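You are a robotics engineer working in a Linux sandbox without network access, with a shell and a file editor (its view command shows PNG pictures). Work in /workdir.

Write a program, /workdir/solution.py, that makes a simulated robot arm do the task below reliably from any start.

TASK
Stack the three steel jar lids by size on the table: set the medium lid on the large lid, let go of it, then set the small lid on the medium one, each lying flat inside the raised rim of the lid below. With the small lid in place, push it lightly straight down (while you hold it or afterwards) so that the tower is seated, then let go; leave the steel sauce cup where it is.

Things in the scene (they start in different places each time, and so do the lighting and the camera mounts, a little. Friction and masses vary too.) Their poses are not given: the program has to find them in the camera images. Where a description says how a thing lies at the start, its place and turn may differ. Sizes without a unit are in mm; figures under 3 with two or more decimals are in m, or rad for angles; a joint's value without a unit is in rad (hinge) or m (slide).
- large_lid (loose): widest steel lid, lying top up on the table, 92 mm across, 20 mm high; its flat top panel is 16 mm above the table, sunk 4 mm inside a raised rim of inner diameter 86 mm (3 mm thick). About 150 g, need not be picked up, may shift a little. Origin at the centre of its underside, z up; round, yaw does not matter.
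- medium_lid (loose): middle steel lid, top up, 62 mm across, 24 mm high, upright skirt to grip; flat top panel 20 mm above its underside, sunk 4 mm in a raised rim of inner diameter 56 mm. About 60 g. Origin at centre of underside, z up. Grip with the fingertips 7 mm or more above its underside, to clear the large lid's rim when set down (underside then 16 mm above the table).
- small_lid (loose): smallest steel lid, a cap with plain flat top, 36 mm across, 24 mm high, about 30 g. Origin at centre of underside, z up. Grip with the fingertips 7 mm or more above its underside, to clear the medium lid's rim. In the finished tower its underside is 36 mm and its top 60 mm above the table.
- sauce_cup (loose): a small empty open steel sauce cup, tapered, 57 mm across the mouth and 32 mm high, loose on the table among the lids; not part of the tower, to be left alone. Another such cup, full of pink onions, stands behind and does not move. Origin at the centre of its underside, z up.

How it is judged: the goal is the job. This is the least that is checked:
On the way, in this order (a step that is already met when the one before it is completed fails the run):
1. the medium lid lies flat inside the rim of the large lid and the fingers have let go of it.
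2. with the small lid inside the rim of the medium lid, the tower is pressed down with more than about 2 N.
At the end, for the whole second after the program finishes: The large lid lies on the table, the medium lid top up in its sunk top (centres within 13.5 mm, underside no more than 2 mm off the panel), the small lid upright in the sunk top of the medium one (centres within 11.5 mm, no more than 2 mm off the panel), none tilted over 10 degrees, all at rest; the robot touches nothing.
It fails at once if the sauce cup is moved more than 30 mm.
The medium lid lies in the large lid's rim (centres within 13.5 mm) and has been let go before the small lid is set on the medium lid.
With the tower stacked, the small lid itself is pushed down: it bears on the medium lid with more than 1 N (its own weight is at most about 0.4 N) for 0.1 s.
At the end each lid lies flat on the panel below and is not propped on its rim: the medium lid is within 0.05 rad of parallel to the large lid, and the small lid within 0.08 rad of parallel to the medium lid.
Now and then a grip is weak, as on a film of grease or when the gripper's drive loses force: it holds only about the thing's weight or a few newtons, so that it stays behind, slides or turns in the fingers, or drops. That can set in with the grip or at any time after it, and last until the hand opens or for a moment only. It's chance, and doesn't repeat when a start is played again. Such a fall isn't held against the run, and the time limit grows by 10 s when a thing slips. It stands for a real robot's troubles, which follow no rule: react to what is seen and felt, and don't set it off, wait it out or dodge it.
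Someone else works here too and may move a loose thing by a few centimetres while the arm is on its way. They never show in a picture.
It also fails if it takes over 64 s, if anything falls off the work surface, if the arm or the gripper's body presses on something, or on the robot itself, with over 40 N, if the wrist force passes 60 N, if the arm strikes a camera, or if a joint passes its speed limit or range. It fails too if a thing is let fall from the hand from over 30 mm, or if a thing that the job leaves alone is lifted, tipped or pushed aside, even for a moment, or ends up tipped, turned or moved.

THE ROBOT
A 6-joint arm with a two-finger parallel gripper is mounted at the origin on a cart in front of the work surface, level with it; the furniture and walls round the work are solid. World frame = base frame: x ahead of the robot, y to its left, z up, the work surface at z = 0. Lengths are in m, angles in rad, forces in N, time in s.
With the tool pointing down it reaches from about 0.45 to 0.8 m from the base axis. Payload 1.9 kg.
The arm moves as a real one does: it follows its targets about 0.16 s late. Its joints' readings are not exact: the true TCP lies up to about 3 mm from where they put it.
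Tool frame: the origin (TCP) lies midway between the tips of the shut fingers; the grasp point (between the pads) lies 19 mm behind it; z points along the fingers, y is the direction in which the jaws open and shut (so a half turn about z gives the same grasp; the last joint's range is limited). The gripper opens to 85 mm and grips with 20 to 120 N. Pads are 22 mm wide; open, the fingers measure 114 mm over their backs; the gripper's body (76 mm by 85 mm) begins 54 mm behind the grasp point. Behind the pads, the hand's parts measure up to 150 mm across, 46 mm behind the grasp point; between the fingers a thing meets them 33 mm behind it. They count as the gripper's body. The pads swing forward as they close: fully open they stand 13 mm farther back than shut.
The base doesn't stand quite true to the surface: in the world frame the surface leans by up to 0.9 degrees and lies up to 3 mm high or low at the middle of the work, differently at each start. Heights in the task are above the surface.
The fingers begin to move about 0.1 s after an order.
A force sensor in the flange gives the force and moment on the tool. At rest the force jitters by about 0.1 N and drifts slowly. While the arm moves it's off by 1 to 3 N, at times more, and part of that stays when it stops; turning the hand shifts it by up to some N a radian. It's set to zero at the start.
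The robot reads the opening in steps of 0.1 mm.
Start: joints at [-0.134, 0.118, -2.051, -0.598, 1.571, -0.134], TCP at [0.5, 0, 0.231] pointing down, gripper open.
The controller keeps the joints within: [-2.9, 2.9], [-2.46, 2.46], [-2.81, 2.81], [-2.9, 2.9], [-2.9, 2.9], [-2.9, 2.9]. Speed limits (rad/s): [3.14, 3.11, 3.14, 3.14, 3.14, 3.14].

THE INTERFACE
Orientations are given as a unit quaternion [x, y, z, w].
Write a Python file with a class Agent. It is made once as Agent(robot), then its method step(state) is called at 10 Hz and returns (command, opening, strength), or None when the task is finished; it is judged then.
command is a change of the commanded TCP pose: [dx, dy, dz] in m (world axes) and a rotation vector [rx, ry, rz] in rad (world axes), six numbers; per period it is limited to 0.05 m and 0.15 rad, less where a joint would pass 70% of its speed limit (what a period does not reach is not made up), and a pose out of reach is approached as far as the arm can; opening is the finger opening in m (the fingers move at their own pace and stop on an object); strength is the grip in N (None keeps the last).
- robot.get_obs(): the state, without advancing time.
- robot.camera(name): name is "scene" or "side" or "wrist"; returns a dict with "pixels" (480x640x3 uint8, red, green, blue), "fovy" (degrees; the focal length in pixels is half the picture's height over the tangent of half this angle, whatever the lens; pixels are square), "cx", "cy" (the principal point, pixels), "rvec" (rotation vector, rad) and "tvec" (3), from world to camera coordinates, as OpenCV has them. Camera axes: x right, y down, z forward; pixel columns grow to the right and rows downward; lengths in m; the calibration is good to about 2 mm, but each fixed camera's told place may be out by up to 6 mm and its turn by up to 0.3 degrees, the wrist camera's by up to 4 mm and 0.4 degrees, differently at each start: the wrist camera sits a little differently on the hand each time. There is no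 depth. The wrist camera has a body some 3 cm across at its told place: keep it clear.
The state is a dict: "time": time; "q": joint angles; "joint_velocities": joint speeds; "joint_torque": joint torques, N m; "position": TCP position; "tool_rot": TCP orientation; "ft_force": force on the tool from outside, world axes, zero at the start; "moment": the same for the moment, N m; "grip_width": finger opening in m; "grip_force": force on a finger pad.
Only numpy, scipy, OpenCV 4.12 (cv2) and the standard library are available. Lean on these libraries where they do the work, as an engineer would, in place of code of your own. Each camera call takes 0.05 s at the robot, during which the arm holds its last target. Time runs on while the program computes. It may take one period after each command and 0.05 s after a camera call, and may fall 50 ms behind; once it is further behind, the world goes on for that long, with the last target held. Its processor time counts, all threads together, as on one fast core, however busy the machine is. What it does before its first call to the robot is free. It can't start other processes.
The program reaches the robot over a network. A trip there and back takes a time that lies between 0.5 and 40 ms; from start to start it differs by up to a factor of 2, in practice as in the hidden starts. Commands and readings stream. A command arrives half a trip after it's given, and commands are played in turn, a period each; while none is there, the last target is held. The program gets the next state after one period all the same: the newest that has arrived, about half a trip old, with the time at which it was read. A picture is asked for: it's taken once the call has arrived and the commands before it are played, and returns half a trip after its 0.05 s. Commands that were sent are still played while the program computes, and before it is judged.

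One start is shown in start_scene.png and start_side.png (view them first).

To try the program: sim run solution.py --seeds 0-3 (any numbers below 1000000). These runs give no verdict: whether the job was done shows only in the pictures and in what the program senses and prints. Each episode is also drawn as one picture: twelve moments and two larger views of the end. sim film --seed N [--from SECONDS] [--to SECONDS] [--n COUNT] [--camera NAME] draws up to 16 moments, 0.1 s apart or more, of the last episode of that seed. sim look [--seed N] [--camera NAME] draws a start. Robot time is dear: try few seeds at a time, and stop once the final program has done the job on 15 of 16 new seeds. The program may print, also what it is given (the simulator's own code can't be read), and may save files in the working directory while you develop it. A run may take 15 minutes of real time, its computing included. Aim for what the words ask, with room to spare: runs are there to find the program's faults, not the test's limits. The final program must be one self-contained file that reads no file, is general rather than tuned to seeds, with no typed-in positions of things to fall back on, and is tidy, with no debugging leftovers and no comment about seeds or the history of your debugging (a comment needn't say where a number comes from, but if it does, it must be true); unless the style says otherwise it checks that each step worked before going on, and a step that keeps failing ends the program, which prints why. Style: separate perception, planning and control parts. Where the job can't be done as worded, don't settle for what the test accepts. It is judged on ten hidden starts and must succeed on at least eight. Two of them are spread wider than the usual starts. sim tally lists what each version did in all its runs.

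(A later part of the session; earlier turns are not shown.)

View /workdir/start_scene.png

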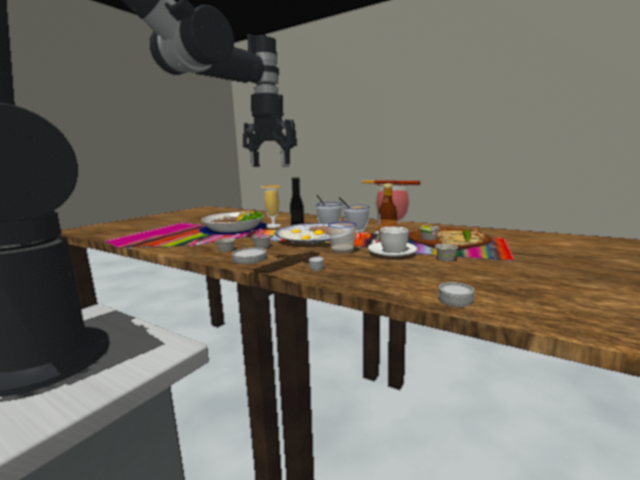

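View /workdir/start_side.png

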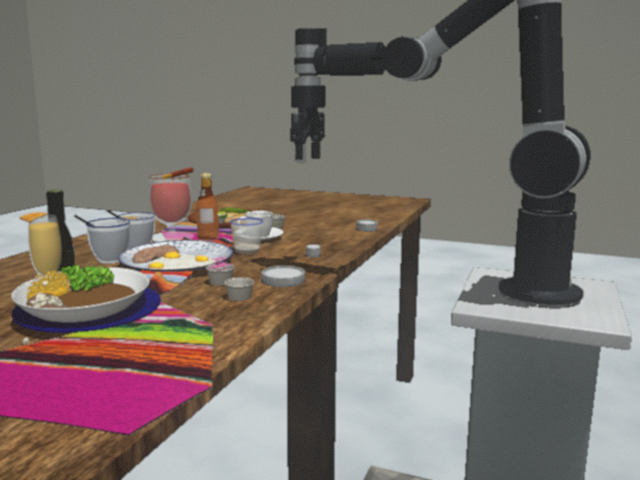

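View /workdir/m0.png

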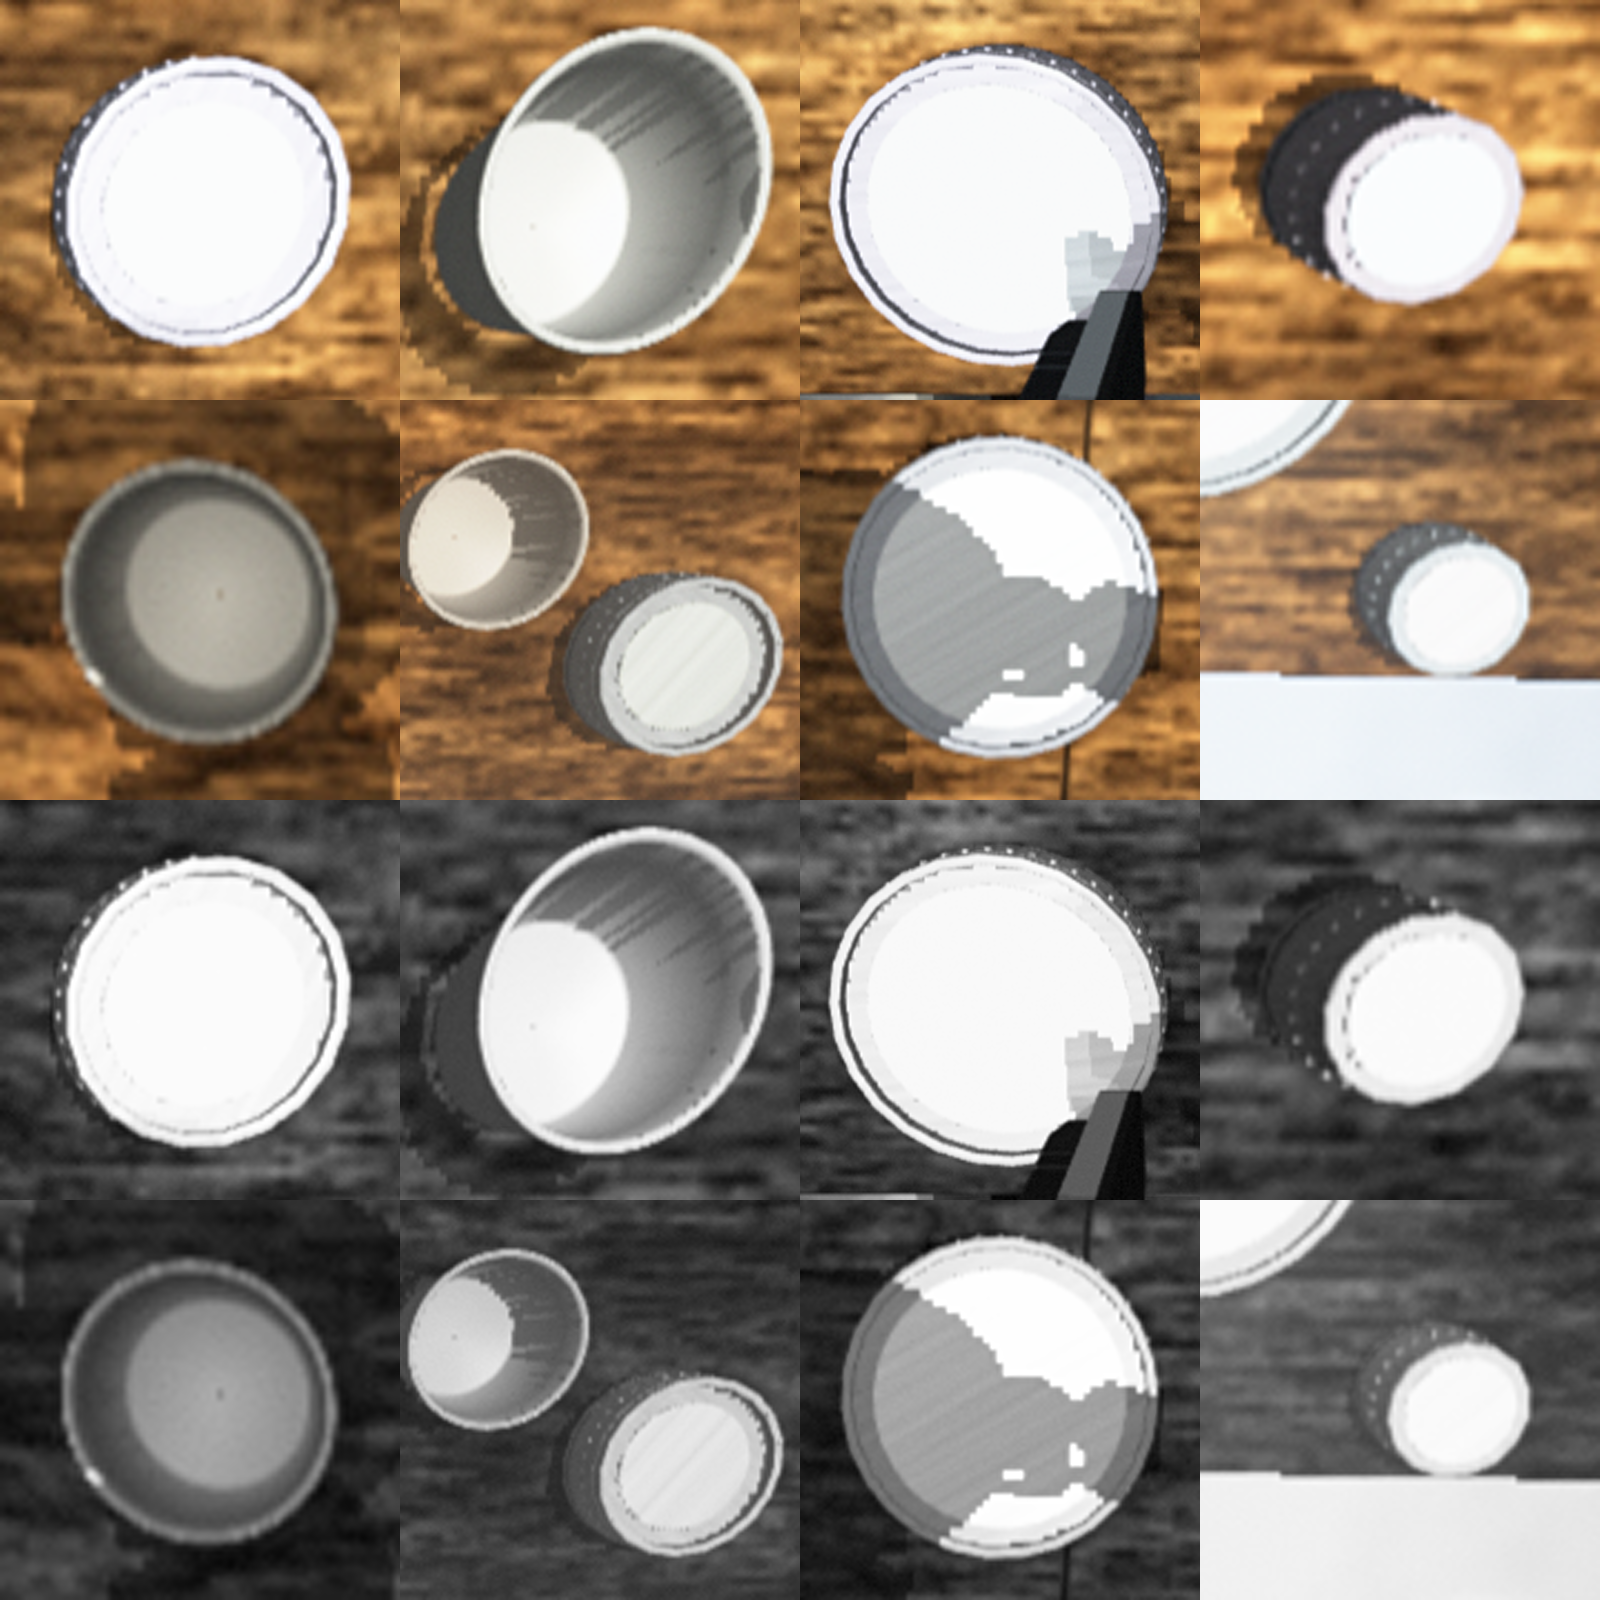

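```bash
cd /workdir; cat > dev/p1.py <<'E'
"""Stack three steel jar lids by size and press the tower down.

Perception  fits the lids' circular edges in the wrist camera's pictures.
Planning    chooses the turn of the hand, the grasp height and the carrying route.
Control     turns motions into 10 Hz commands and watches force and grip.
Agent       sequences the job, checks every step and recovers from setbacks.
"""
from dataclasses import dataclass

import cv2
import numpy as np
from scipy.ndimage import gaussian_filter1d
from scipy.optimize import least_squares
from scipy.spatial.transform import Rotation

cv2.setNumThreads(1)


# ------------------------------------------------------------------ the things and the hand

@dataclass(frozen=True)
class Shape:
    """A round thing, with its origin at the centre of its underside."""
    name: str
    radius: float
    height: float
    panel: float  # height of the surface that carries the next lid


LARGE = Shape("large lid", 0.046, 0.020, 0.016)
MEDIUM = Shape("medium lid", 0.031, 0.024, 0.020)
SMALL = Shape("small lid", 0.018, 0.024, 0.024)
CUP = Shape("sauce cup", 0.0285, 0.032, 0.0)
RIM_WIDTH = 0.003
UP = np.array([0.0, 0.0, 1.0])


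def unit_circle(count):
    angles = np.linspace(0, 2 * np.pi, count, endpoint=False)
    return np.column_stack([np.cos(angles), np.sin(angles), np.zeros(count)])


def flat_distance(a, b):
    return np.linalg.norm(np.asarray(a)[..., :2] - np.asarray(b)[..., :2], axis=-1)


# ------------------------------------------------------------------------------- perception

class View:
    """A calibrated picture. In its blue channel steel tops are bright, wood and skirts dark."""

    def __init__(self, shot):
        self.rgb = shot["pixels"]
        self.blue = self.rgb[..., 2].astype(np.float32)
        focal = 0.5 * self.rgb.shape[0] / np.tan(np.radians(shot["fovy"]) / 2)
        lens = np.array([[focal, 0, shot["cx"]], [0, focal, shot["cy"]], [0, 0, 1]])
        turn = Rotation.from_rotvec(shot["rvec"]).as_matrix()
        self.matrix = lens @ np.column_stack([turn, shot["tvec"]])
        self.eye = -turn.T @ shot["tvec"]
        self.clear = np.ones(self.blue.shape, np.uint8)

    def project(self, points):
        image = points @ self.matrix[:, :3].T + self.matrix[:, 3]
        return (image[..., :2] / image[..., 2:]).astype(np.float32)

    def hide(self, points):
        """Mark the convex body spanned by the points as blocking the view."""
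        hull = cv2.convexHull(np.round(self.project(points)).astype(np.int32))
        cv2.fillConvexPoly(self.clear, hull, 0)

    def sample(self, image, points):
        """Values of the image at a 2-D array of world points."""
        return cv2.remap(image, self.project(points), None, cv2.INTER_LINEAR)

    def sees(self, points):
        return self.sample(self.clear, points[None])[0] > 0

    def from_above(self, image, corner, cells, cell):
        """The image redrawn on a level grid (columns along x, rows along y) at the corner's height."""
        grid = np.array([[cell, 0, corner[0]], [0, cell, corner[1]], [0, 0, corner[2]], [0, 0, 1]])
        return cv2.warpPerspective(image, self.matrix @ grid, tuple(cells),
                                   flags=cv2.INTER_LINEAR | cv2.WARP_INVERSE_MAP)

    def onto_level(self, points, heights):
        """Slide points along their lines of sight to the given heights."""
        rays = points - self.eye
        return self.eye + rays * ((heights - self.eye[2]) / rays[:, 2])[:, None]


@dataclass
class Sighting:
    shape: Shape
    position: np.ndarray
    support: float  # share of the expected edge points that were found in place
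    seen: int       # number of edge points that were in view


class Outline:
    """Points on the edges a thing shows to the camera, with the sign of the step going outwards."""
    RADIAL = unit_circle(72)

    def __init__(self, shape, position, eye, on_steel):
        facing = self.RADIAL @ (eye - position) - shape.radius
        rings = [(shape.radius, shape.height, -1, np.ones(len(facing), bool))]
        if on_steel:
            # Against another lid only the dark walls show: the near skirt and the rim's far inside.
            skirt = facing > 0.008
            rings = [(shape.radius, shape.height, -1, skirt), (shape.radius, 0.0, 1, skirt)]
            if shape.panel < shape.height:
                rings.append((shape.radius - RIM_WIDTH, shape.height, 1, facing < -0.045))
        table = np.vstack([np.column_stack([self.RADIAL[shown], np.tile(ring, (shown.sum(), 1))])
                           for *ring, shown in rings])
        self.radial = table[:, :3]
        self.radius, self.height, self.sign = table[:, 3:].T
        self.points = position + self.radial * self.radius[:, None] + np.outer(self.height, UP)


def match_outline(view, shape, guess, reach, on_steel, cell):
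    """Score every place within `reach` (x, y) of the guess; return the scores and their corner."""
    top = guess + shape.height * UP
    outline = Outline(shape, guess, view.eye, on_steel)
    offsets = np.round((view.onto_level(outline.points, top[2]) - top)[:, :2] / cell).astype(int)
    pad = np.abs(offsets).max()
    span = np.ceil(np.asarray(reach) / cell).astype(int) * np.ones(2, int)
    corner, cells = top - np.append(span + pad, 0) * cell, 2 * (span + pad) + 1

    shade = cv2.GaussianBlur(np.log(view.from_above(view.blue, corner, cells, cell) + 30), (0, 0), 1.0)
    slope = np.dstack(np.gradient(shade)[::-1])
    clear = cv2.erode(view.from_above(view.clear, corner, cells, cell), np.ones((5, 5), np.uint8))
    slope *= (clear / (np.linalg.norm(slope, axis=2) + 0.08))[..., None]

    kernel = np.zeros((2 * pad + 1, 2 * pad + 1, 2), np.float32)
    np.add.at(kernel, (offsets[:, 1] + pad, offsets[:, 0] + pad), outline.radial[:, :2] * outline.sign[:, None])
    scores = cv2.matchTemplate(slope, kernel / len(offsets), cv2.TM_CCORR)
    return scores, guess - np.append(span, 0) * cell


def best_places(scores, corner, cell, count, floor):
    """Places of the highest local maxima of a score map."""
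    rows, columns = np.nonzero((scores >= cv2.dilate(scores, np.ones((9, 9), np.uint8))) & (scores > floor))
    order = np.argsort(-scores[rows, columns])[:count]
    return [corner + cell * np.array([columns[i], rows[i], 0]) for i in order]


def fit_outline(view, shape, guess, on_steel, height_doubt):
    """Refine a position, its height included, on the brightness steps near the expected edges."""
    position = guess
    for window in (0.003, 0.002, 0.0015):
        outline = Outline(shape, position, view.eye, on_steel)
        steps = np.linspace(-window, window, 33)
        profiles = view.sample(view.blue, outline.points[:, None] + outline.radial[:, None] * steps[:, None])
        rise = gaussian_filter1d(profiles, 0.0004 / (steps[1] - steps[0]), axis=1, order=1, mode="nearest")
        peak = np.argmax(rise * outline.sign[:, None], axis=1)
        contrast = np.log((profiles.max(axis=1) + 30) / (profiles.min(axis=1) + 30))
        seen = view.sees(outline.points)
        found = seen & (contrast > 0.25) & ((rise[np.arange(len(peak)), peak] * outline.sign) > 0)
        if found.sum() < 12:
            return Sighting(shape, position, 0.0, int(seen.sum()))
        edges = (outline.points + outline.radial * steps[peak, None])[found]

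        def misses(p):
            level = view.onto_level(edges, p[2] + outline.height[found])
            return flat_distance(level, p) - outline.radius[found]

        def cost(p):
            return np.append(misses(p) / 0.0004, (p[2] - guess[2]) / height_doubt)

        position = least_squares(cost, position, loss="cauchy", x_scale=0.001, max_nfev=12).x
    support = np.sum(np.abs(misses(position)) < 0.0008) / seen.sum()
    return Sighting(shape, position, float(support), int(seen.sum()))
E
cat > dev/t1.py <<'E'
import sys; sys.path.insert(0,'dev')
from p1 import *
import pickle,glob,time
np.set_printoptions(precision=1,suppress=True)
for f in sorted(glob.glob('data/probe*')):
  log,p=pickle.load(open(f,'rb'))
  for k,(n,s,c) in enumerate(p[:9]):
    if n!='wrist':continue
    v=View(c); t=time.process_time(); print(k,v.eye*1e3)
    for sh in (LARGE,MEDIUM,SMALL,CUP):
      sc,co=match_outline(v,sh,np.array([.55,v.eye[1],0]),(.15,.4),False,.0015)
      for g in best_places(sc,co,.0015,4,.3):
        r=fit_outline(v,sh,g,False,.02)
        i=np.round((g-co)/.0015).astype(int)
        if r.support>.45: print('   ',sh.name,r.position*1e3,round(r.support,2),r.seen,round(float(sc[i[1],i[0]]),2))
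    print('  t',time.process_time()-t)
E
OMP_NUM_THREADS=1 python3 dev/t1.py
```

```text
0 [572.   22.9 372.8]
    large lid [492.2  93.2   5.4] 1.0 72 0.77
    medium lid [638.2 172.9  -0.1] 1.0 72 0.78
    small lid [463.  286.6   5.3] 1.0 72 0.78
    sauce cup [632.9 160.8  20.1] 1.0 72 0.46
    sauce cup [633.8 161.9  17.3] 0.99 72 0.39
  t 0.13875035499999994
3 [572.4  22.8 471.4]
    large lid [492.3  93.1   6.9] 0.99 72 0.78
    medium lid [ 551.8 -297.3    1. ] 1.0 72 0.77
    medium lid [637.9 172.8  -3.1] 1.0 72 0.76
    medium lid [701.9 -83.4  -9.9] 0.96 45 0.41
    small lid [463.4 285.3   7.5] 1.0 72 0.79
    sauce cup [ 551.3 -297.4  -11.6] 0.67 72 0.62
    sauce cup [632.6 160.6  25.3] 1.0 72 0.45
    sauce cup [691.5 -74.9  18.9] 0.96 45 0.4
    sauce cup [632.6 160.6  25.3] 1.0 72 0.39
  t 0.12485446500000008
4 [572.3 172.1 472.9]
    large lid [492.1  94.2   6.7] 0.97 72 0.78
    medium lid [637.6 167.4  -2.8] 1.0 72 0.77
    medium lid [701.6 -82.5  -9.3] 0.94 47 0.41
    small lid [463.2 286.    7.2] 0.99 72 0.78
    sauce cup [691.2 -62.2  19.2] 0.96 47 0.41
    sauce cup [632.4 167.8  25.6] 1.0 72 0.41
  t 0.128183759
5 [ 572.4 -176.   472.8]
    large lid [491.9  92.8   5.8] 1.0 72 0.75
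    medium lid [ 551.9 -296.4    2.3] 0.97 72 0.8
    medium lid [ 623.4 -404.2  -21.6] 0.97 72 0.74
    medium lid [637.1 175.6   3.3] 1.0 45 0.46
    medium lid [701.1 -84.6  -6.7] 0.94 47 0.42
    small lid [ 618.7 -385.8   -8. ] 0.56 72 0.61
    sauce cup [ 619.4 -386.2    7.5] 0.97 72 0.71
    sauce cup [ 550.6 -293.    -0.7] 0.57 72 0.61
    sauce cup [690.8 -92.   22. ] 0.94 47 0.42
  t 0.135560554
6 [ 572.5 -227.1  293.5]
    medium lid [ 552.  -296.7    1.7] 0.99 72 0.8
    medium lid [ 623.9 -401.9  -10.6] 1.0 72 0.74
    small lid [ 612.4 -364.6   22.7] 0.49 72 0.55
    sauce cup [ 619.8 -387.8    3.9] 1.0 72 0.7
    sauce cup [ 551.8 -293.7   -3.5] 0.65 72 0.64
  t 0.13265107099999995
7 [572.3  22.1 292.4]
    large lid [492.1  93.2   5. ] 0.97 72 0.75
    medium lid [638.4 173.6   2. ] 1.0 49 0.51
    sauce cup [633.1 161.4  15.5] 1.0 49 0.47
  t 0.13145316100000004
8 [572.5  22.7 234. ]
    large lid [492.   93.1   4.9] 0.88 72 0.66
  t 0.15201624599999985
0 [572.   22.9 372.8]
    large lid [527.6 111.9  -2. ] 1.0 72 0.8
    medium lid [641.8 171.   -3. ] 1.0 72 0.78
    medium lid [540.9 256.6 -14.9] 1.0 72 0.76
    medium lid [ 578.8 -260.5   -6.6] 1.0 49 0.51
    small lid [546.6 215.4  23.8] 0.56 72 0.59
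    small lid [633.7 159.7  -2. ] 0.47 72 0.43
    sauce cup [543.4 237.7   6.5] 1.0 72 0.7
    sauce cup [ 578.2 -237.6   14.1] 1.0 49 0.49
  t 0.13371546199999984
3 [572.4  22.8 471.4]
    large lid [527.8 111.5  -1.9] 1.0 72 0.8
    medium lid [ 578.9 -261.1   -8.2] 1.0 72 0.8
    medium lid [641.6 170.6  -5.7] 1.0 72 0.76
    medium lid [541.  255.9 -20.5] 1.0 72 0.75
    medium lid [704.8 -85.2 -14.8] 0.96 45 0.4
    small lid [545.3 228.8  10.4] 0.65 72 0.59
    sauce cup [543.5 237.1   9.2] 1.0 72 0.69
    sauce cup [ 578.4 -238.2   20.5] 1.0 72 0.66
    sauce cup [636.1 159.5  20.6] 1.0 72 0.46
    sauce cup [636.  158.7  22.8] 1.0 72 0.42
  t 0.1293145790000001
4 [572.3 172.1 472.9]
    large lid [527.  111.8  -1. ] 0.99 72 0.81
    medium lid [640.8 165.7  -6.2] 1.0 72 0.77
    medium lid [540.1 246.7 -22.1] 1.0 72 0.69
    medium lid [704.3 -85.6 -16.6] 0.96 47 0.41
    small lid [546.  233.6  36.5] 0.83 72 0.52
    sauce cup [542.7 240.6   8. ] 1.0 72 0.68
    sauce cup [644.  165.5 -14. ] 0.58 72 0.45
    sauce cup [693.7 -64.9  12.8] 0.96 47 0.44
  t 0.12569376599999993
5 [ 572.4 -176.   472.8]
    large lid [528.9 109.9   0.2] 1.0 72 0.79
    medium lid [ 579.7 -259.8   -7.2] 1.0 72 0.82
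    medium lid [642.1 174.9  -3.2] 1.0 49 0.5
    medium lid [705.  -86.4 -11.8] 0.89 45 0.36
    small lid [ 489.  -416.4  -10.5] 1.0 72 0.78
    sauce cup [ 579.2 -253.    21.8] 1.0 72 0.71
    sauce cup [694.3 -93.6  17.2] 0.89 45 0.41
    sauce cup [636.5 146.7  25.1] 1.0 49 0.32
  t 0.13113971999999996
6 [ 572.5 -227.1  293.5]
    medium lid [ 579.8 -259.3   -7.4] 0.99 72 0.8
    small lid [ 488.2 -417.6  -12.3] 1.0 72 0.77
    sauce cup [ 579.2 -256.7    7. ] 0.99 72 0.78
  t 0.12639270699999994
7 [572.3  22.1 292.4]
    large lid [527.5 112.   -1.9] 1.0 72 0.8
    medium lid [641.7 171.8  -1.3] 1.0 47 0.48
    medium lid [540.3 257.8 -11. ] 1.0 43 0.43
    sauce cup [636.1 159.7  12.5] 1.0 47 0.47
    sauce cup [542.9 238.7   3.6] 1.0 44 0.45
  t 0.13872859699999962
8 [572.4  22.7 234. ]
    large lid [527.3 112.1  -1.8] 1.0 72 0.8
  t 0.14047379799999993
```

```bash
cd /workdir; mkdir -p looks; time (for s in $(seq 100 159); do f=$(sim look --seed $s --camera wrist | sed 's/picture: //'); mv $f looks/$s.png; done)
cat > dev/t2.py <<'E'
import sys; sys.path.insert(0,'dev')
from p1 import *
import pickle,glob,time
shots=[]
for f in sorted(glob.glob('data/probe*')):
  log,p=pickle.load(open(f,'rb')); shots+=[c for n,s,c in p[:8] if n=='wrist']
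c0=shots[0]
for f in sorted(glob.glob('looks/*.png')): shots.append(dict(c0,pixels=cv2.imread(f)[...,::-1].copy()))
out=[];pos=[]
for c in shots:
    v=View(c)
    for sh in (LARGE,SMALL):
      sc,co=match_outline(v,sh,np.array([.55,v.eye[1],0]),(.15,.4),False,.0015)
      for g in best_places(sc,co,.0015,1,.5):
        r=fit_outline(v,sh,g,False,.02)
        if r.support>.8: pos.append((sh.radius,*r.position))
    sh=MEDIUM
    sc,co=match_outline(v,sh,np.array([.55,v.eye[1],0]),(.15,.4),False,.0015)
    for g in best_places(sc,co,.0015,4,.4):
        r=fit_outline(v,sh,g,False,.02)
        if r.support<.6 or r.seen<60: continue
        rad=np.linspace(0.05,1,20)
        pts=r.position+sh.height*UP+unit_circle(48)[:,None]*rad[:,None]*sh.radius
        B=v.sample(v.blue,pts); rgb=v.sample(v.rgb,pts).astype(float)
        sat=np.mean(((rgb.max(2)-rgb.min(2))/rgb.max(2))[:,:16]>.25)
        q=np.median(B[:,13:16].mean(1)/B[:,17:].max(1))
        im=v.from_above(v.rgb,r.position+[-.04,-.04,.024],(100,100),.0008)[...,::-1].copy()
        if sat>.2: continue
        cv2.putText(im,'%.2f %.0f %.2f'%(q,r.position[2]*1e3,sat),(0,10),0,.38,(0,255,0)); out.append((q,im))
out.sort(key=lambda a:a[0]); ims=[o[1] for o in out]; ims+=[ims[0]*0]*(-len(ims)%14)
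cv2.imwrite('m0.png',np.vstack([np.hstack(ims[i:i+14]) for i in range(0,len(ims),14)]))
pos=np.array(pos)
for r in (.046,.018): print(r,pos[pos[:,0]==r].min(0),pos[pos[:,0]==r].max(0),pos[pos[:,0]==r].mean(0))
E
OMP_NUM_THREADS=1 python3 dev/t2.py
```

View /workdir/m0.png

```text
0.046 [ 0.046       0.48360637 -0.12291072 -0.00813843] [0.046      0.61233495 0.14029746 0.00686824] [ 0.046       0.53792895  0.03339654 -0.00183094]
0.018 [ 0.018       0.46028529 -0.41758443 -0.01346291] [0.018      0.63328037 0.32485166 0.03648876] [ 0.018       0.52029967 -0.0112033  -0.00372086]

real	1m50.860s
user	0m1.583s
sys	0m0.365s
```

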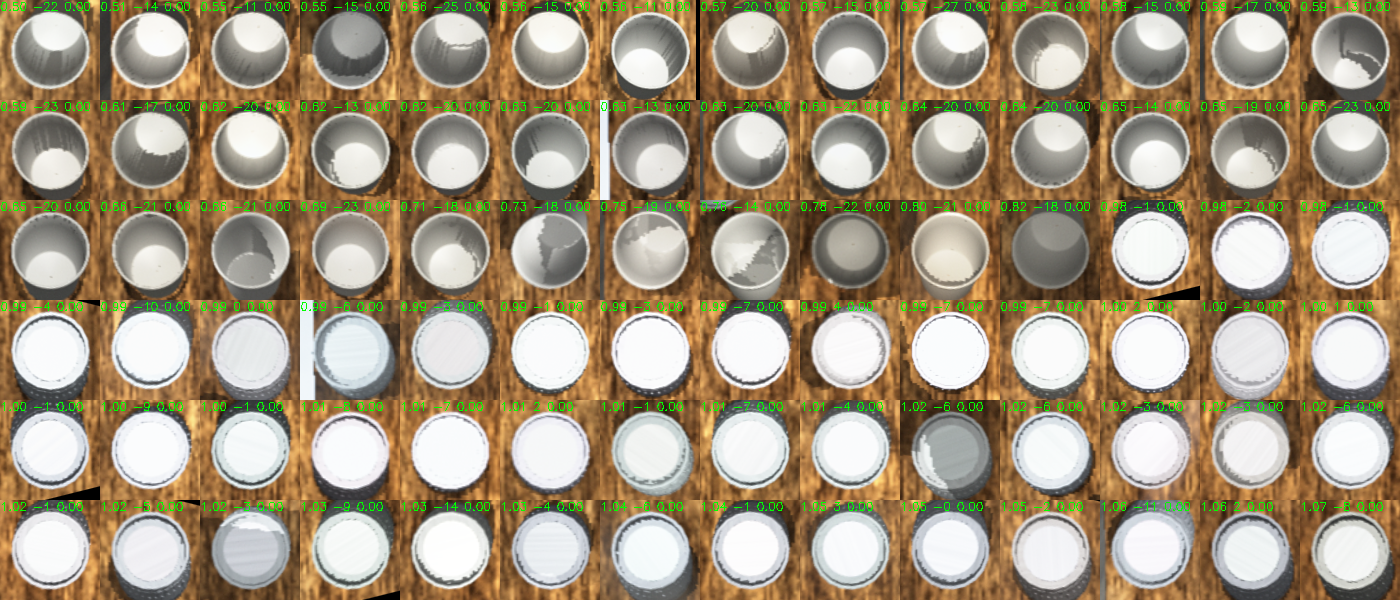

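```bash
cd /workdir; cat > dev/p2.py <<'E'


def top_is_flat(view, sighting):
    """A lid's top is as bright as its edge; a cup's inner wall is darker and its filling coloured."""
    shape = sighting.shape
    radii = np.linspace(0.05, 1, 20) * shape.radius
    spokes = sighting.position + shape.height * UP + unit_circle(48)[:, None] * radii[:, None]
    spokes = spokes[view.sees(spokes[:, -1])]
    blue = view.sample(view.blue, spokes)
    evenness = np.median(blue[:, 13:16].mean(axis=1) / (blue[:, 17:].max(axis=1) + 1))
    coloured = np.mean(view.sample(view.hsv[..., 1], spokes[:, :16]) > 64)
    return evenness > 0.9 and coloured < 0.15


def stands_on_wood(view, sighting):
    shape = sighting.shape
    ring = sighting.position + shape.height * UP + unit_circle(48) * (shape.radius + 0.004)
    ring = ring[view.sees(ring)]
    return len(ring) > 0 and np.mean(view.sample(view.wood, ring[None])) > 0.3


def sightings(view, shape, guess, reach, on_steel=False, height_doubt=0.02, count=2):
    """Well supported fits of a shape near a guess, the best first."""
    cell = 0.0015 if np.max(reach) > 0.04 else 0.001
    scores, corner = match_outline(view, shape, guess, reach, on_steel, cell)
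    fits = [fit_outline(view, shape, place, on_steel, height_doubt)
            for place in best_places(scores, corner, cell, count, floor=0.12)]
    good = [fit for fit in fits if fit.support > 0.55 and fit.support * fit.seen >= 20]
    return sorted(good, key=lambda fit: -fit.support * fit.seen)


class Scene:
    """What is known of the table: where the lids and cups are, the front edge and the clutter."""
    CELL = 0.005
    CORNER = np.array([0.3, -0.7, 0.0])  # the mapped area spans the arm's reach
    CELLS = (120, 280)

    def __init__(self):
        self.lids = {}
        self.cups = []
        self.edge = None
        self.clutter_distance = None

    def survey(self, views):
        """Start afresh from overview pictures."""
        self.lids, self.cups = {}, []
        quality = {}
        seen = np.zeros(self.CELLS[::-1], bool)
        bare = seen.copy()
        for view in views:
            centre, reach = np.append(view.eye[:2], 0.0), (0.17, 0.42)
            self.note_cups(view, centre, reach)
            for lid in (LARGE, MEDIUM, SMALL):
                for fit in sightings(view, lid, centre, reach, count=4):
                    score = fit.support * fit.seen - 20 * flat_distance(fit.position, centre)
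                    if (score > quality.get(lid, 36) and abs(fit.position[2]) < 0.03
                            and top_is_flat(view, fit) and stands_on_wood(view, fit)):
                        self.lids[lid], quality[lid] = fit.position, score
        for view in views:
            for shape, position in self.things():
                view.hide(cylinder(shape, position, margin=0.004))
            clear = view.from_above(view.clear, self.CORNER, self.CELLS, self.CELL) > 0
            seen |= clear
            bare |= clear & (view.from_above(view.wood, self.CORNER, self.CELLS, self.CELL) > 0)
        front = int(np.median(bare[bare.any(axis=1)].argmax(axis=1)))
        clutter = seen & ~bare
        clutter[:, :front + 3] = False
        self.edge = self.CORNER[0] + front * self.CELL
        self.clutter_distance = distance_transform_edt(~binary_opening(clutter, np.ones((2, 2)))) * self.CELL

    def note_cups(self, view, centre, reach):
        for fit in sightings(view, CUP, centre, reach, count=4):
            if (abs(fit.position[2] - centre[2]) < 0.04 and not top_is_flat(view, fit)
                    and stands_on_wood(view, fit)):
                self.cups = [cup for cup in self.cups if flat_distance(cup, fit.position) > 0.05]
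                self.cups.append(fit.position)

    def find_on_table(self, view, lid):
        """Look for a lid around its last known place."""
        for fit in sightings(view, lid, self.lids[lid], 0.08, count=3):
            if abs(fit.position[2] - self.lids[lid][2]) < 0.025 and (
                    lid is LARGE or (top_is_flat(view, fit) and stands_on_wood(view, fit))):
                self.lids[lid] = fit.position
                return True
        return False

    def find_on_lid(self, view, lid, below):
        """Look for a lid on top of another one."""
        seat = self.lids[below] + below.panel * UP
        for fit in sightings(view, lid, seat, 0.03, on_steel=True, height_doubt=0.001):
            self.lids[lid] = fit.position
            return True
        return False

    def read_tower(self, view, top=SMALL):
        """Find the lids of the tower from the bottom up to `top`; return those that were seen."""
        if not self.find_on_table(view, LARGE):
            return []
        found = [LARGE]
        for lid, below in BELOW.items():
            if below is top or not self.find_on_lid(view, lid, below):
                break
            found.append(lid)
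        return found

    def is_seated(self, lid):
        """Whether a lid lies on the panel of the one below, clear of its rim."""
        below = BELOW[lid]
        if lid not in self.lids or below not in self.lids:
            return False
        offset = self.lids[lid] - self.lids[below]
        play = below.radius - RIM_WIDTH - lid.radius
        return np.hypot(*offset[:2]) < play - 0.002 and abs(offset[2] - below.panel) < 0.004

    def things(self, without=()):
        return ([(lid, place) for lid, place in self.lids.items() if lid not in without]
                + [(CUP, cup) for cup in self.cups])

    def clutter_clearance(self, points):
        cells = (points[..., :2] - self.CORNER[:2]) / self.CELL
        return map_coordinates(self.clutter_distance, [cells[..., 1], cells[..., 0]], order=1, mode="nearest")

    def clearance(self, points, without=()):
        """Level distance from the points to the nearest thing or clutter."""
        gaps = [flat_distance(points, place) - shape.radius for shape, place in self.things(without)]
        return np.min(gaps + [self.clutter_clearance(points)], axis=0)


def find_held(view, lid, expected):
    """Position of the lid between the fingers, over the table or over another lid."""
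    fits = (sightings(view, lid, expected, 0.012, height_doubt=0.004)
            or sightings(view, lid, expected, 0.012, on_steel=True, height_doubt=0.002))
    return fits[0].position if fits else None


# --------------------------------------------------------------------------------- planning

TIP_HEIGHT = 0.012     # of the fingertips above a gripped lid's underside
CARRY_HEIGHT = 0.055   # of a carried lid's underside above the table: over the cups and the tower
TRAVEL_HEIGHT = 0.095  # of the empty hand's TCP above the table
OVERVIEWS = [(0.52, 0.10, 0.33), (0.52, -0.20, 0.33)]


def approach_opening(lid):
    return min(MAX_OPENING, 2 * lid.radius + 0.026)


def release_opening(lid):
    return 2 * lid.radius + 0.014


def grasp_point(lid, position):
    """TCP position at which the fingers close on the lid's skirt."""
    return position + (TIP_HEIGHT - pad_setback(2 * lid.radius)) * UP


def choose_yaw(scene, centre, opening, without, prefer=0.0):
    """The turn of the hand, near the preferred one, that keeps it clear of the neighbours."""
    fingers = box((-0.014, 0.014), (opening / 2, opening / 2 + 0.022), (0, 0), 4)
    body = box((-0.02, 0.02), (0.0, HAND_SPAN / 2), (0, 0), 4)

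    def cost(yaw):
        turn = Rotation.from_euler("z", [yaw, yaw + np.pi]).as_matrix().transpose(0, 2, 1)
        finger_gap = scene.clearance(centre + fingers @ turn, without).min()
        body_gap = scene.clutter_clearance(centre + body @ turn).min()
        return (max(0.0, 0.018 - finger_gap) + 0.5 * max(0.0, 0.01 - body_gap)
                + 0.002 * abs(yaw - prefer) + 0.001 * abs(yaw))

    return min(np.radians(np.arange(-90, 91, 10)), key=cost)


def carry_route(scene, lid, start, goal):
    """A short, gently bowed path that keeps a carried lid over bare table where there is room."""
    along = np.linspace(0, 1, 30)[:, None]
    across = np.cross(UP, goal - start) / max(flat_distance(goal, start), 0.05)
    bows = [along ** a * (1 - along) ** b for a, b in ((1, 1), (1, 3), (3, 1))]
    routes = [start + along * (goal - start) + bow / bow.max() * depth * across
              for bow in bows for depth in np.linspace(-0.1, 0.1, 21)]

    def cost(route):
        crowding = np.maximum(0, lid.radius + 0.012 - scene.clearance(route, without=(lid, LARGE, MEDIUM)))
        overhang = np.maximum(0, scene.edge + lid.radius + 0.02 - route[:, 0])
        clutter = np.maximum(0, 0.05 - scene.clutter_clearance(route))
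        strides = np.linalg.norm(np.diff(route, axis=0), axis=1)
        return strides @ (1 + 100 * crowding + 300 * overhang + 200 * clutter)[1:]

    return min(routes, key=cost)


# ---------------------------------------------------------------------------------- control

class Setback(Exception):
    """A step did not have the result it should have had."""


class Arm:
    """Motion primitives. Each is a generator that yields one command per control period."""
    PERIOD = 0.1
    GRIP = 40.0
    BUMP_FORCE = 10.0
    TOUCH_FORCE = 2.0

    def __init__(self, robot, state):
        self.robot = robot
        self.state = state
        self.target = np.array(state["position"])
        self.yaw = 0.0
        self.opening = MAX_OPENING
        self.held = None

    @property
    def position(self):
        return np.array(self.state["position"])

    @property
    def turn(self):
        return Rotation.from_quat(self.state["tool_rot"])

    def has_grip_on(self, lid):
        return abs(self.state["grip_width"] - 2 * lid.radius) < 0.005

    def tick(self, target=None, yaw=None):
        target = self.target if target is None else target
        yaw = self.yaw if yaw is None else yaw
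        command = [*(target - self.target), 0.0, 0.0, yaw - self.yaw]
        self.target, self.yaw = target, yaw
        yield command, self.opening, self.GRIP
        if self.held and not self.has_grip_on(self.held):
            lid, self.held = self.held, None
            raise Setback(f"the {lid.name} slipped out of the fingers")

    def wait(self, periods):
        for _ in range(periods):
            yield from self.tick()

    def move(self, path, yaw=None, speed=0.3):
        """Follow a path (or go to a point) with a smooth start and stop; give way on a bump."""
        path = np.vstack([self.target, path])
        way = np.append(0, np.cumsum(np.linalg.norm(np.diff(path, axis=0), axis=1)))
        first_yaw, swing = self.yaw, 0.0 if yaw is None else yaw - self.yaw
        duration = max(1.5 * way[-1] / speed, 2.0 * np.sqrt(way[-1]), 1.5 * abs(swing) / 1.3, self.PERIOD)
        force = np.array(self.state["ft_force"])
        for phase in np.linspace(0, 1, int(np.ceil(duration / self.PERIOD)) + 1)[1:]:
            share = phase * phase * (3 - 2 * phase)
            point = np.array([np.interp(share * way[-1], way, axis) for axis in path.T])
            yield from self.tick(point, first_yaw + share * swing)
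            push = self.state["ft_force"] - force
            if np.linalg.norm(push) > self.BUMP_FORCE and path[-1, 2] < path[0, 2] + 0.01:
                yield from self.tick(self.position + 0.005 * UP)
                raise Setback("the hand bumped into something")

    def rise_to(self, height):
        if self.target[2] < height:
            yield from self.move(np.append(self.target[:2], height))

    def settle(self):
        """Wait until the arm has come to rest at its target."""
        for period in range(10):
            yield from self.tick()
            if period >= 1 and np.abs(self.state["joint_velocities"]).max() < 0.03:
                break
        if np.linalg.norm(self.position - self.target) > 0.006:
            self.target = self.position  # the controller cut a command short

    def set_fingers(self, opening):
        """Order an opening and wait until the fingers stand still."""
        self.opening = opening
        yield from self.wait(2)
        for _ in range(12):
            width = self.state["grip_width"]
            yield from self.tick()
            if abs(self.state["grip_width"] - width) < 0.0005:
                break

    def mean_lift(self, periods):
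        """Upward force on the tool, averaged while standing still."""
        readings = []
        for _ in range(periods):
            yield from self.tick()
            readings.append(self.state["ft_force"][2])
        return np.mean(readings)

    def touch_down(self, point, doubt):
        """Go down until the tool bears on something, expected at `point` give or take `doubt`.

        Returns the force reading of the free tool, or None if nothing was met.
        """
        yield from self.move(point + doubt * UP, speed=0.12)
        yield from self.settle()
        free = yield from self.mean_lift(2)
        while self.position[2] > point[2] - doubt and self.target[2] > point[2] - doubt - 0.006:
            yield from self.tick(self.target - 0.0012 * UP)
            if self.state["ft_force"][2] - free > self.TOUCH_FORCE:
                yield from self.tick(self.target + 0.0015 * UP)
                return free
        return None

    def push(self, force, free):
        """Bear down with about `force`; return whether it was felt for half a second."""
        felt, floor = 0, self.target[2] - 0.006
        for _ in range(25):
            load = self.state["ft_force"][2] - free
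            felt = felt + 1 if load > 0.7 * force else 0
            if felt >= 5 or self.target[2] < floor:
                break
            yield from self.tick(self.target - np.clip(0.00004 * (force - load), -0.0005, 0.0005) * UP)
        return felt >= 5

    def look(self):
        """A wrist picture taken at rest, with the hand's own parts marked as hiding the table."""
        yield from self.settle()
        view = View(self.robot.camera("wrist"))
        self.state = self.robot.get_obs()
        for part in hand_parts(self.state["grip_width"]):
            view.hide(self.position + self.turn.apply(part))
        return view


# ------------------------------------------------------------------------------------ the job

class Agent:
    MAX_SETBACKS = 4  # of any one step
    PRESS_FORCE = 6.0

    def __init__(self, robot):
        self.robot = robot
        self.scene = Scene()
        self.arm = None
        self.in_hand = None  # the held lid's position in the tool frame
        self.origin = None   # where the held lid was picked up
        self.job = self.run()

    def step(self, state):
        if self.arm is None:
            self.arm = Arm(self.robot, state)
        self.arm.state = state
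        return next(self.job, None)

    def report(self, text):
        print(f"{self.arm.state['time']:5.1f} s  {text}")

    def run(self):
        """Do whichever step the scene calls for next, until the tower stands and is pressed."""
        setbacks = Counter()
        lost, step = False, "find the lids"
        while True:
            try:
                if lost or not self.scene.lids:
                    yield from self.take_stock()
                    lost = False
                lid = next((lid for lid in BELOW if not self.scene.is_seated(lid)), None)
                if lid is None:
                    step = "press the tower"
                    yield from self.press()
                    self.report("done: the tower is stacked and pressed")
                    return
                step = f"stack the {lid.name}"
                yield from self.pick(lid)
                yield from self.place(lid)
                yield from self.check_tower(lid)
            except Setback as setback:
                self.report(f"setback: {setback}")
                setbacks[step] += 1
                lost = True
                yield from self.free_hand()
                if setbacks[step] >= self.MAX_SETBACKS:
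                    self.report(f"giving up: could not {step} ({setback})")
                    return

    def take_stock(self):
        """Survey the table, and look on the tower for the lids that are not on it."""
        arm, scene = self.arm, self.scene
        views = []
        for spot in sorted(OVERVIEWS, key=lambda spot: flat_distance(spot, arm.target)):
            yield from arm.move(spot, yaw=0.0, speed=0.42)
            views.append((yield from arm.look()))
        scene.survey(views)
        if LARGE in scene.lids and len(scene.lids) < 3:
            yield from self.view_tower()
        missing = [lid.name for lid in (LARGE, MEDIUM, SMALL) if lid not in scene.lids]
        if missing:
            raise Setback(f"no {' or '.join(missing)} to be seen lying top up")

    def travel(self, point, yaw):
        """Bring the empty hand to a point, passing over everything loose on the table."""
        arm = self.arm
        if flat_distance(point, arm.target) > 0.015 or abs(yaw - arm.yaw) > 0.01:
            safe = self.scene.lids[LARGE][2] + TRAVEL_HEIGHT
            yield from arm.rise_to(safe)
            yield from arm.move(np.append(point[:2], max(point[2], safe)), yaw, speed=0.42)
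        if np.linalg.norm(point - arm.target) > 1e-4:
            yield from arm.move(point)

    def view_tower(self):
        yield from self.travel(self.scene.lids[LARGE] + TRAVEL_HEIGHT * UP, self.arm.yaw)
        return self.scene.read_tower((yield from self.arm.look()))

    def check_tower(self, top):
        found = yield from self.view_tower()
        for lid in BELOW:
            if lid not in found:
                raise Setback(f"the {lid.name} is not to be seen on the tower")
            offset = flat_distance(self.scene.lids[lid], self.scene.lids[BELOW[lid]])
            if not self.scene.is_seated(lid):
                raise Setback(f"the {lid.name} is not seated ({1000 * offset:.1f} mm off centre)")
            if lid is top:
                self.report(f"the {lid.name} is seated, {1000 * offset:.1f} mm off centre")
                return

    def locate(self, lid):
        """Look at a lid that lies below the hand, on the table or on the tower."""
        scene = self.scene
        view = yield from self.arm.look()
        scene.note_cups(view, scene.lids[lid], 0.12)
        near_tower = flat_distance(scene.lids[lid], scene.lids[LARGE]) < LARGE.radius
        if not ((near_tower and lid in scene.read_tower(view, lid)) or scene.find_on_table(view, lid)):
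            raise Setback(f"the {lid.name} is not where it was")
        return view

    def pick(self, lid):
        """Line up over the lid by sight, grip it, lift it and see how it sits in the hand."""
        arm, scene = self.arm, self.scene
        arm.opening = approach_opening(lid)
        yaw = 0.0
        for _ in range(4):
            place = scene.lids[lid]
            beneath = [other for other, at in scene.lids.items() if flat_distance(at, place) < 0.02]
            yaw = choose_yaw(scene, place, arm.opening, beneath, prefer=yaw)
            yield from self.travel(place + 0.05 * UP, yaw)
            yield from self.locate(lid)
            if (flat_distance(scene.lids[lid], place) > 0.012
                    or abs(choose_yaw(scene, scene.lids[lid], arm.opening, beneath, prefer=yaw) - yaw) > 0.2):
                continue
            place = scene.lids[lid]
            yield from arm.move([place + 0.035 * UP, grasp_point(lid, place)], speed=0.1)
            seen = find_held((yield from arm.look()), lid, place)
            if seen is not None and flat_distance(seen, place) < 0.005:
                break
            yield from arm.rise_to(place[2] + 0.05)
        else:
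            raise Setback(f"could not line up on the {lid.name}")

        yield from arm.set_fingers(0.0)
        if not arm.has_grip_on(lid):
            raise Setback(f"the fingers missed the {lid.name}")
        arm.held, self.origin = lid, place
        self.in_hand = arm.turn.inv().apply(place - arm.position) * [1, 0, 1]
        yield from arm.move(arm.target + (scene.lids[LARGE][2] + CARRY_HEIGHT - place[2]) * UP, speed=0.15)
        sag = self.measure_held((yield from arm.look()))
        if sag > 0.004:
            raise Setback(f"the {lid.name} slid {1000 * sag:.0f} mm in the fingers")

    def held_position(self):
        return self.arm.position + self.arm.turn.apply(self.in_hand)

    def measure_held(self, view):
        """Update the lid's place in the hand; return how far it has sunk since the last look."""
        arm = self.arm
        expected = self.held_position()
        seen = find_held(view, arm.held, expected)
        if seen is None:
            raise Setback(f"the {arm.held.name} does not sit level in the fingers")
        self.in_hand = arm.turn.inv().apply(seen - arm.position)
        return expected[2] - seen[2]

    def hand_for(self, position, yaw):
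        """TCP position that puts the held lid at `position`."""
        turn = Rotation.from_euler("z", yaw - self.arm.yaw) * self.arm.turn
        return position - turn.apply(self.in_hand)

    def place(self, lid):
        """Carry the lid to the tower, line it up by sight, set it down by feel and let go."""
        arm, scene, below = self.arm, self.scene, BELOW[lid]
        height = CARRY_HEIGHT
        for _ in range(4):
            seat = scene.lids[below] + below.panel * UP
            yaw = choose_yaw(scene, seat, release_opening(lid), (LARGE, MEDIUM, SMALL), prefer=arm.yaw)
            hover = self.hand_for(np.append(seat[:2], scene.lids[LARGE][2] + height), yaw)
            yield from arm.move(carry_route(scene, lid, arm.target, hover), yaw, speed=0.27)
            view = yield from arm.look()
            self.measure_held(view)
            view.hide(cylinder(lid, self.held_position(), margin=0.002))
            scene.note_cups(view, scene.lids[LARGE], 0.12)
            if below not in scene.read_tower(view, below):
                height = CARRY_HEIGHT + 0.06  # from higher up the hand hides less
                continue
            if height == CARRY_HEIGHT and flat_distance(scene.lids[below], seat) < 0.012:
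                break
            height = CARRY_HEIGHT
        else:
            raise Setback(f"could not line up on the {below.name}")
        if below in BELOW and not scene.is_seated(below):
            raise Setback(f"the {below.name} is no longer seated")

        seat = scene.lids[below] + below.panel * UP
        yield from arm.touch_down(self.hand_for(seat, arm.yaw), doubt=0.006)
        yield from self.let_go()

    def let_go(self):
        lid, self.arm.held = self.arm.held, None
        yield from self.arm.set_fingers(release_opening(lid))

    def press(self):
        """Push the small lid straight down with the shut fingertips, then check the tower."""
        arm, scene = self.arm, self.scene
        arm.opening = 0.0
        yield from self.travel(scene.lids[SMALL] + (SMALL.height + 0.03) * UP, arm.yaw)
        yield from arm.set_fingers(0.0)
        if SMALL not in scene.read_tower((yield from arm.look())):
            raise Setback("the tower is not where it was")
        free = yield from arm.touch_down(scene.lids[SMALL] + SMALL.height * UP, doubt=0.008)
        if free is None or not (yield from arm.push(self.PRESS_FORCE, free)):
            raise Setback("no steady push was felt on the small lid")
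        self.report(f"pressed with {arm.state['ft_force'][2] - free:.1f} N")
        yield from arm.rise_to(arm.target[2] + 0.015)
        arm.opening = MAX_OPENING
        yield from self.check_tower(SMALL)

    def free_hand(self):
        """After a setback: put back a lid that is still held, open the hand and rise clear."""
        arm = self.arm
        try:
            if arm.held:
                spot = self.hand_for(self.origin, arm.yaw)
                above = np.append(spot[:2], max(arm.target[2], spot[2] + 0.03))
                yield from arm.move(carry_route(self.scene, arm.held, arm.target, above), speed=0.27)
                yield from arm.touch_down(spot, doubt=0.015)
        except Setback as setback:
            self.report(f"setback: {setback}")
        if arm.held:
            yield from self.let_go()
        elif arm.state["grip_width"] > 0.01:
            yield from arm.set_fingers(min(MAX_OPENING, arm.state["grip_width"] + 0.014))
        yield from arm.rise_to(TRAVEL_HEIGHT + 0.01)
        arm.opening = MAX_OPENING
E
python3 - <<'E'
s=open('dev/p1.py').read()+open('dev/p2.py').read()
s=s.replace("from dataclasses","from collections import Counter\nfrom dataclasses")
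s=s.replace("import gaussian_filter1d","import binary_opening, distance_transform_edt, gaussian_filter1d, map_coordinates")
s=s.replace("RIM_WIDTH = 0.003\n","BELOW = {MEDIUM: LARGE, SMALL: MEDIUM}  # what each lid goes on, in the order of stacking\nRIM_WIDTH = 0.003\nMAX_OPENING = 0.085\nHAND_SPAN = 0.150\n")
s=s.replace('''axis=-1)


# ---''','''axis=-1)


def box(xs, ys, zs, count=2):
    """A regular grid of points that fills a box."""
    return np.stack(np.meshgrid(*(np.linspace(*span, count) for span in (xs, ys, zs))), -1).reshape(-1, 3)


def cylinder(shape, position, margin):
    ring = position + unit_circle(24) * (shape.radius + margin)
    return np.vstack([ring, ring + shape.height * UP])


def pad_setback(opening):
    """How far the fingertips stand behind the TCP: the pads swing on links, 13 mm in all."""
    link, shut = 0.0575, -0.0055
    return np.sqrt(link ** 2 - shut ** 2) - np.sqrt(link ** 2 - (shut + opening / 2) ** 2)


def hand_parts(opening):
    """Convex bodies, in the tool frame, that enclose the fingers and the palm."""
    tip, inside = -pad_setback(opening), opening / 2
    finger = np.vstack([box((-0.013, 0.013), (inside, inside + 0.016), (tip, tip - 0.04)),
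                        box((-0.02, 0.02), (inside, inside + 0.035), (tip - 0.04, tip - 0.05))])
    return [finger, finger * [1, -1, 1], box((-0.036, 0.036), (-0.075, 0.075), (-0.08, -0.073))]


# ---''',1)
s=s.replace('''        focal = 0.5''','''        self.hsv = cv2.cvtColor(self.rgb, cv2.COLOR_RGB2HSV)
        self.wood = cv2.inRange(self.hsv, (6, 70, 20), (24, 255, 255)) // 255
        focal = 0.5''')
open('solution.py','w').write(s)
E
cat > dev/rec.py <<'E'


import pickle as _pk
_A=Agent
class _R:
    def __init__(s,r): s.r=r; s.pics=[]
    def get_obs(s): return s.r.get_obs()
    def camera(s,n):
        c=s.r.camera(n); s.pics.append((s.a.arm.state,c,dict((k.name,v) for k,v in s.a.scene.lids.items()),s.a.arm.held and s.a.arm.held.name)); return c
_fo=fit_outline; _fits=[]
def fit_outline(view,shape,guess,on_steel,hd):
    r=_fo(view,shape,guess,on_steel,hd); _fits.append((len(_cur.pics)-1,shape.name,on_steel,r.position,r.support,r.seen)); return r
class Agent(_A):
    def __init__(s,robot):
        global _cur
        _cur=_R(robot); _cur.a=s; _fits.clear(); super().__init__(_cur); s.log=[]; s.saved=False
    def save(s):
        s.saved=True
        k='%06d'%(int(_cur.pics[0][1]['pixels'].sum())%1000000); print('rec',k)
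        _pk.dump((s.log,_cur.pics,_fits),open('/workdir/data/r%s.pkl'%k,'wb'))
    def step(s,st):
        try: o=super().step(st)
        except Exception:
            s.save(); raise
        s.log.append((st,s.arm.target.copy(),s.arm.yaw,s.arm.opening))
        if o is None or (st['time']>62 and not s.saved): s.save()
        return o
E
cat > dev/run.sh <<'E'
cat /workdir/solution.py /workdir/dev/rec.py > /workdir/dev/recorded.py; cd /workdir; sim run dev/recorded.py --seeds $1
E
cat > dev/t3.py <<'E'
import sys; sys.path.insert(0,'.')
from solution import *
import pickle,glob,time
np.set_printoptions(precision=4,suppress=True)
ims=[]
for f in sorted(glob.glob('data/probe*')):
  log,p=pickle.load(open(f,'rb'))
  vs=[]
  for n,s,c in (p[4],p[5],p[9],p[11]):
    v=View(c)
    for part in hand_parts(s['grip_width']): v.hide(s['position']+Rotation.from_quat(s['tool_rot']).apply(part))
    vs.append(v)
  sc=Scene(); t=time.process_time(); sc.survey(vs[:2]); print(time.process_time()-t,{k.name:v for k,v in sc.lids.items()},sc.cups,sc.edge)
  t=time.process_time();print([choose_yaw(sc,sc.lids[l],.085,[l]) for l in BELOW],time.process_time()-t)
  r=carry_route(sc,MEDIUM,sc.lids[MEDIUM],sc.lids[LARGE]);print(time.process_time()-t)
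  row=[np.where(v.clear[...,None]>0,v.rgb,v.rgb//2+np.uint8([0,100,0]))[...,::-1] for v in (vs[0],vs[2],vs[3])]
  ims.append(np.hstack(row+[cv2.cvtColor(cv2.resize(np.clip(sc.clutter_distance*3000,0,255).astype('u1').T[::-1,::-1],(640,480)),cv2.COLOR_GRAY2BGR)]))
cv2.imwrite('m0.png',cv2.resize(np.vstack(ims),None,fx=.7,fy=.7))
E
OMP_NUM_THREADS=1 python3 dev/t3.py
```

View /workdir/m0.png

```text
0.33885941100000005 {'large lid': array([0.4921, 0.0942, 0.0066]), 'small lid': array([0.4632, 0.286 , 0.0072]), 'medium lid': array([ 0.5518, -0.2964,  0.0023])} [array([ 0.6913, -0.0623,  0.019 ]), array([ 0.6401,  0.1676, -0.0075]), array([ 0.6193, -0.3862,  0.0076])] 0.425
[np.float64(0.0), np.float64(0.0)] 0.003518953000000047
0.0074734360000000555
0.33083999500000005 {'large lid': array([ 0.527 ,  0.1118, -0.001 ]), 'medium lid': array([ 0.5798, -0.2598, -0.0073]), 'small lid': array([ 0.489 , -0.4164, -0.0105])} [array([0.5427, 0.2407, 0.0079]), array([ 0.6937, -0.0649,  0.0128]), array([0.6365, 0.1468, 0.0249])] 0.43
[np.float64(0.0), np.float64(0.0)] 0.003343632999999846
0.0072128460000000505
```

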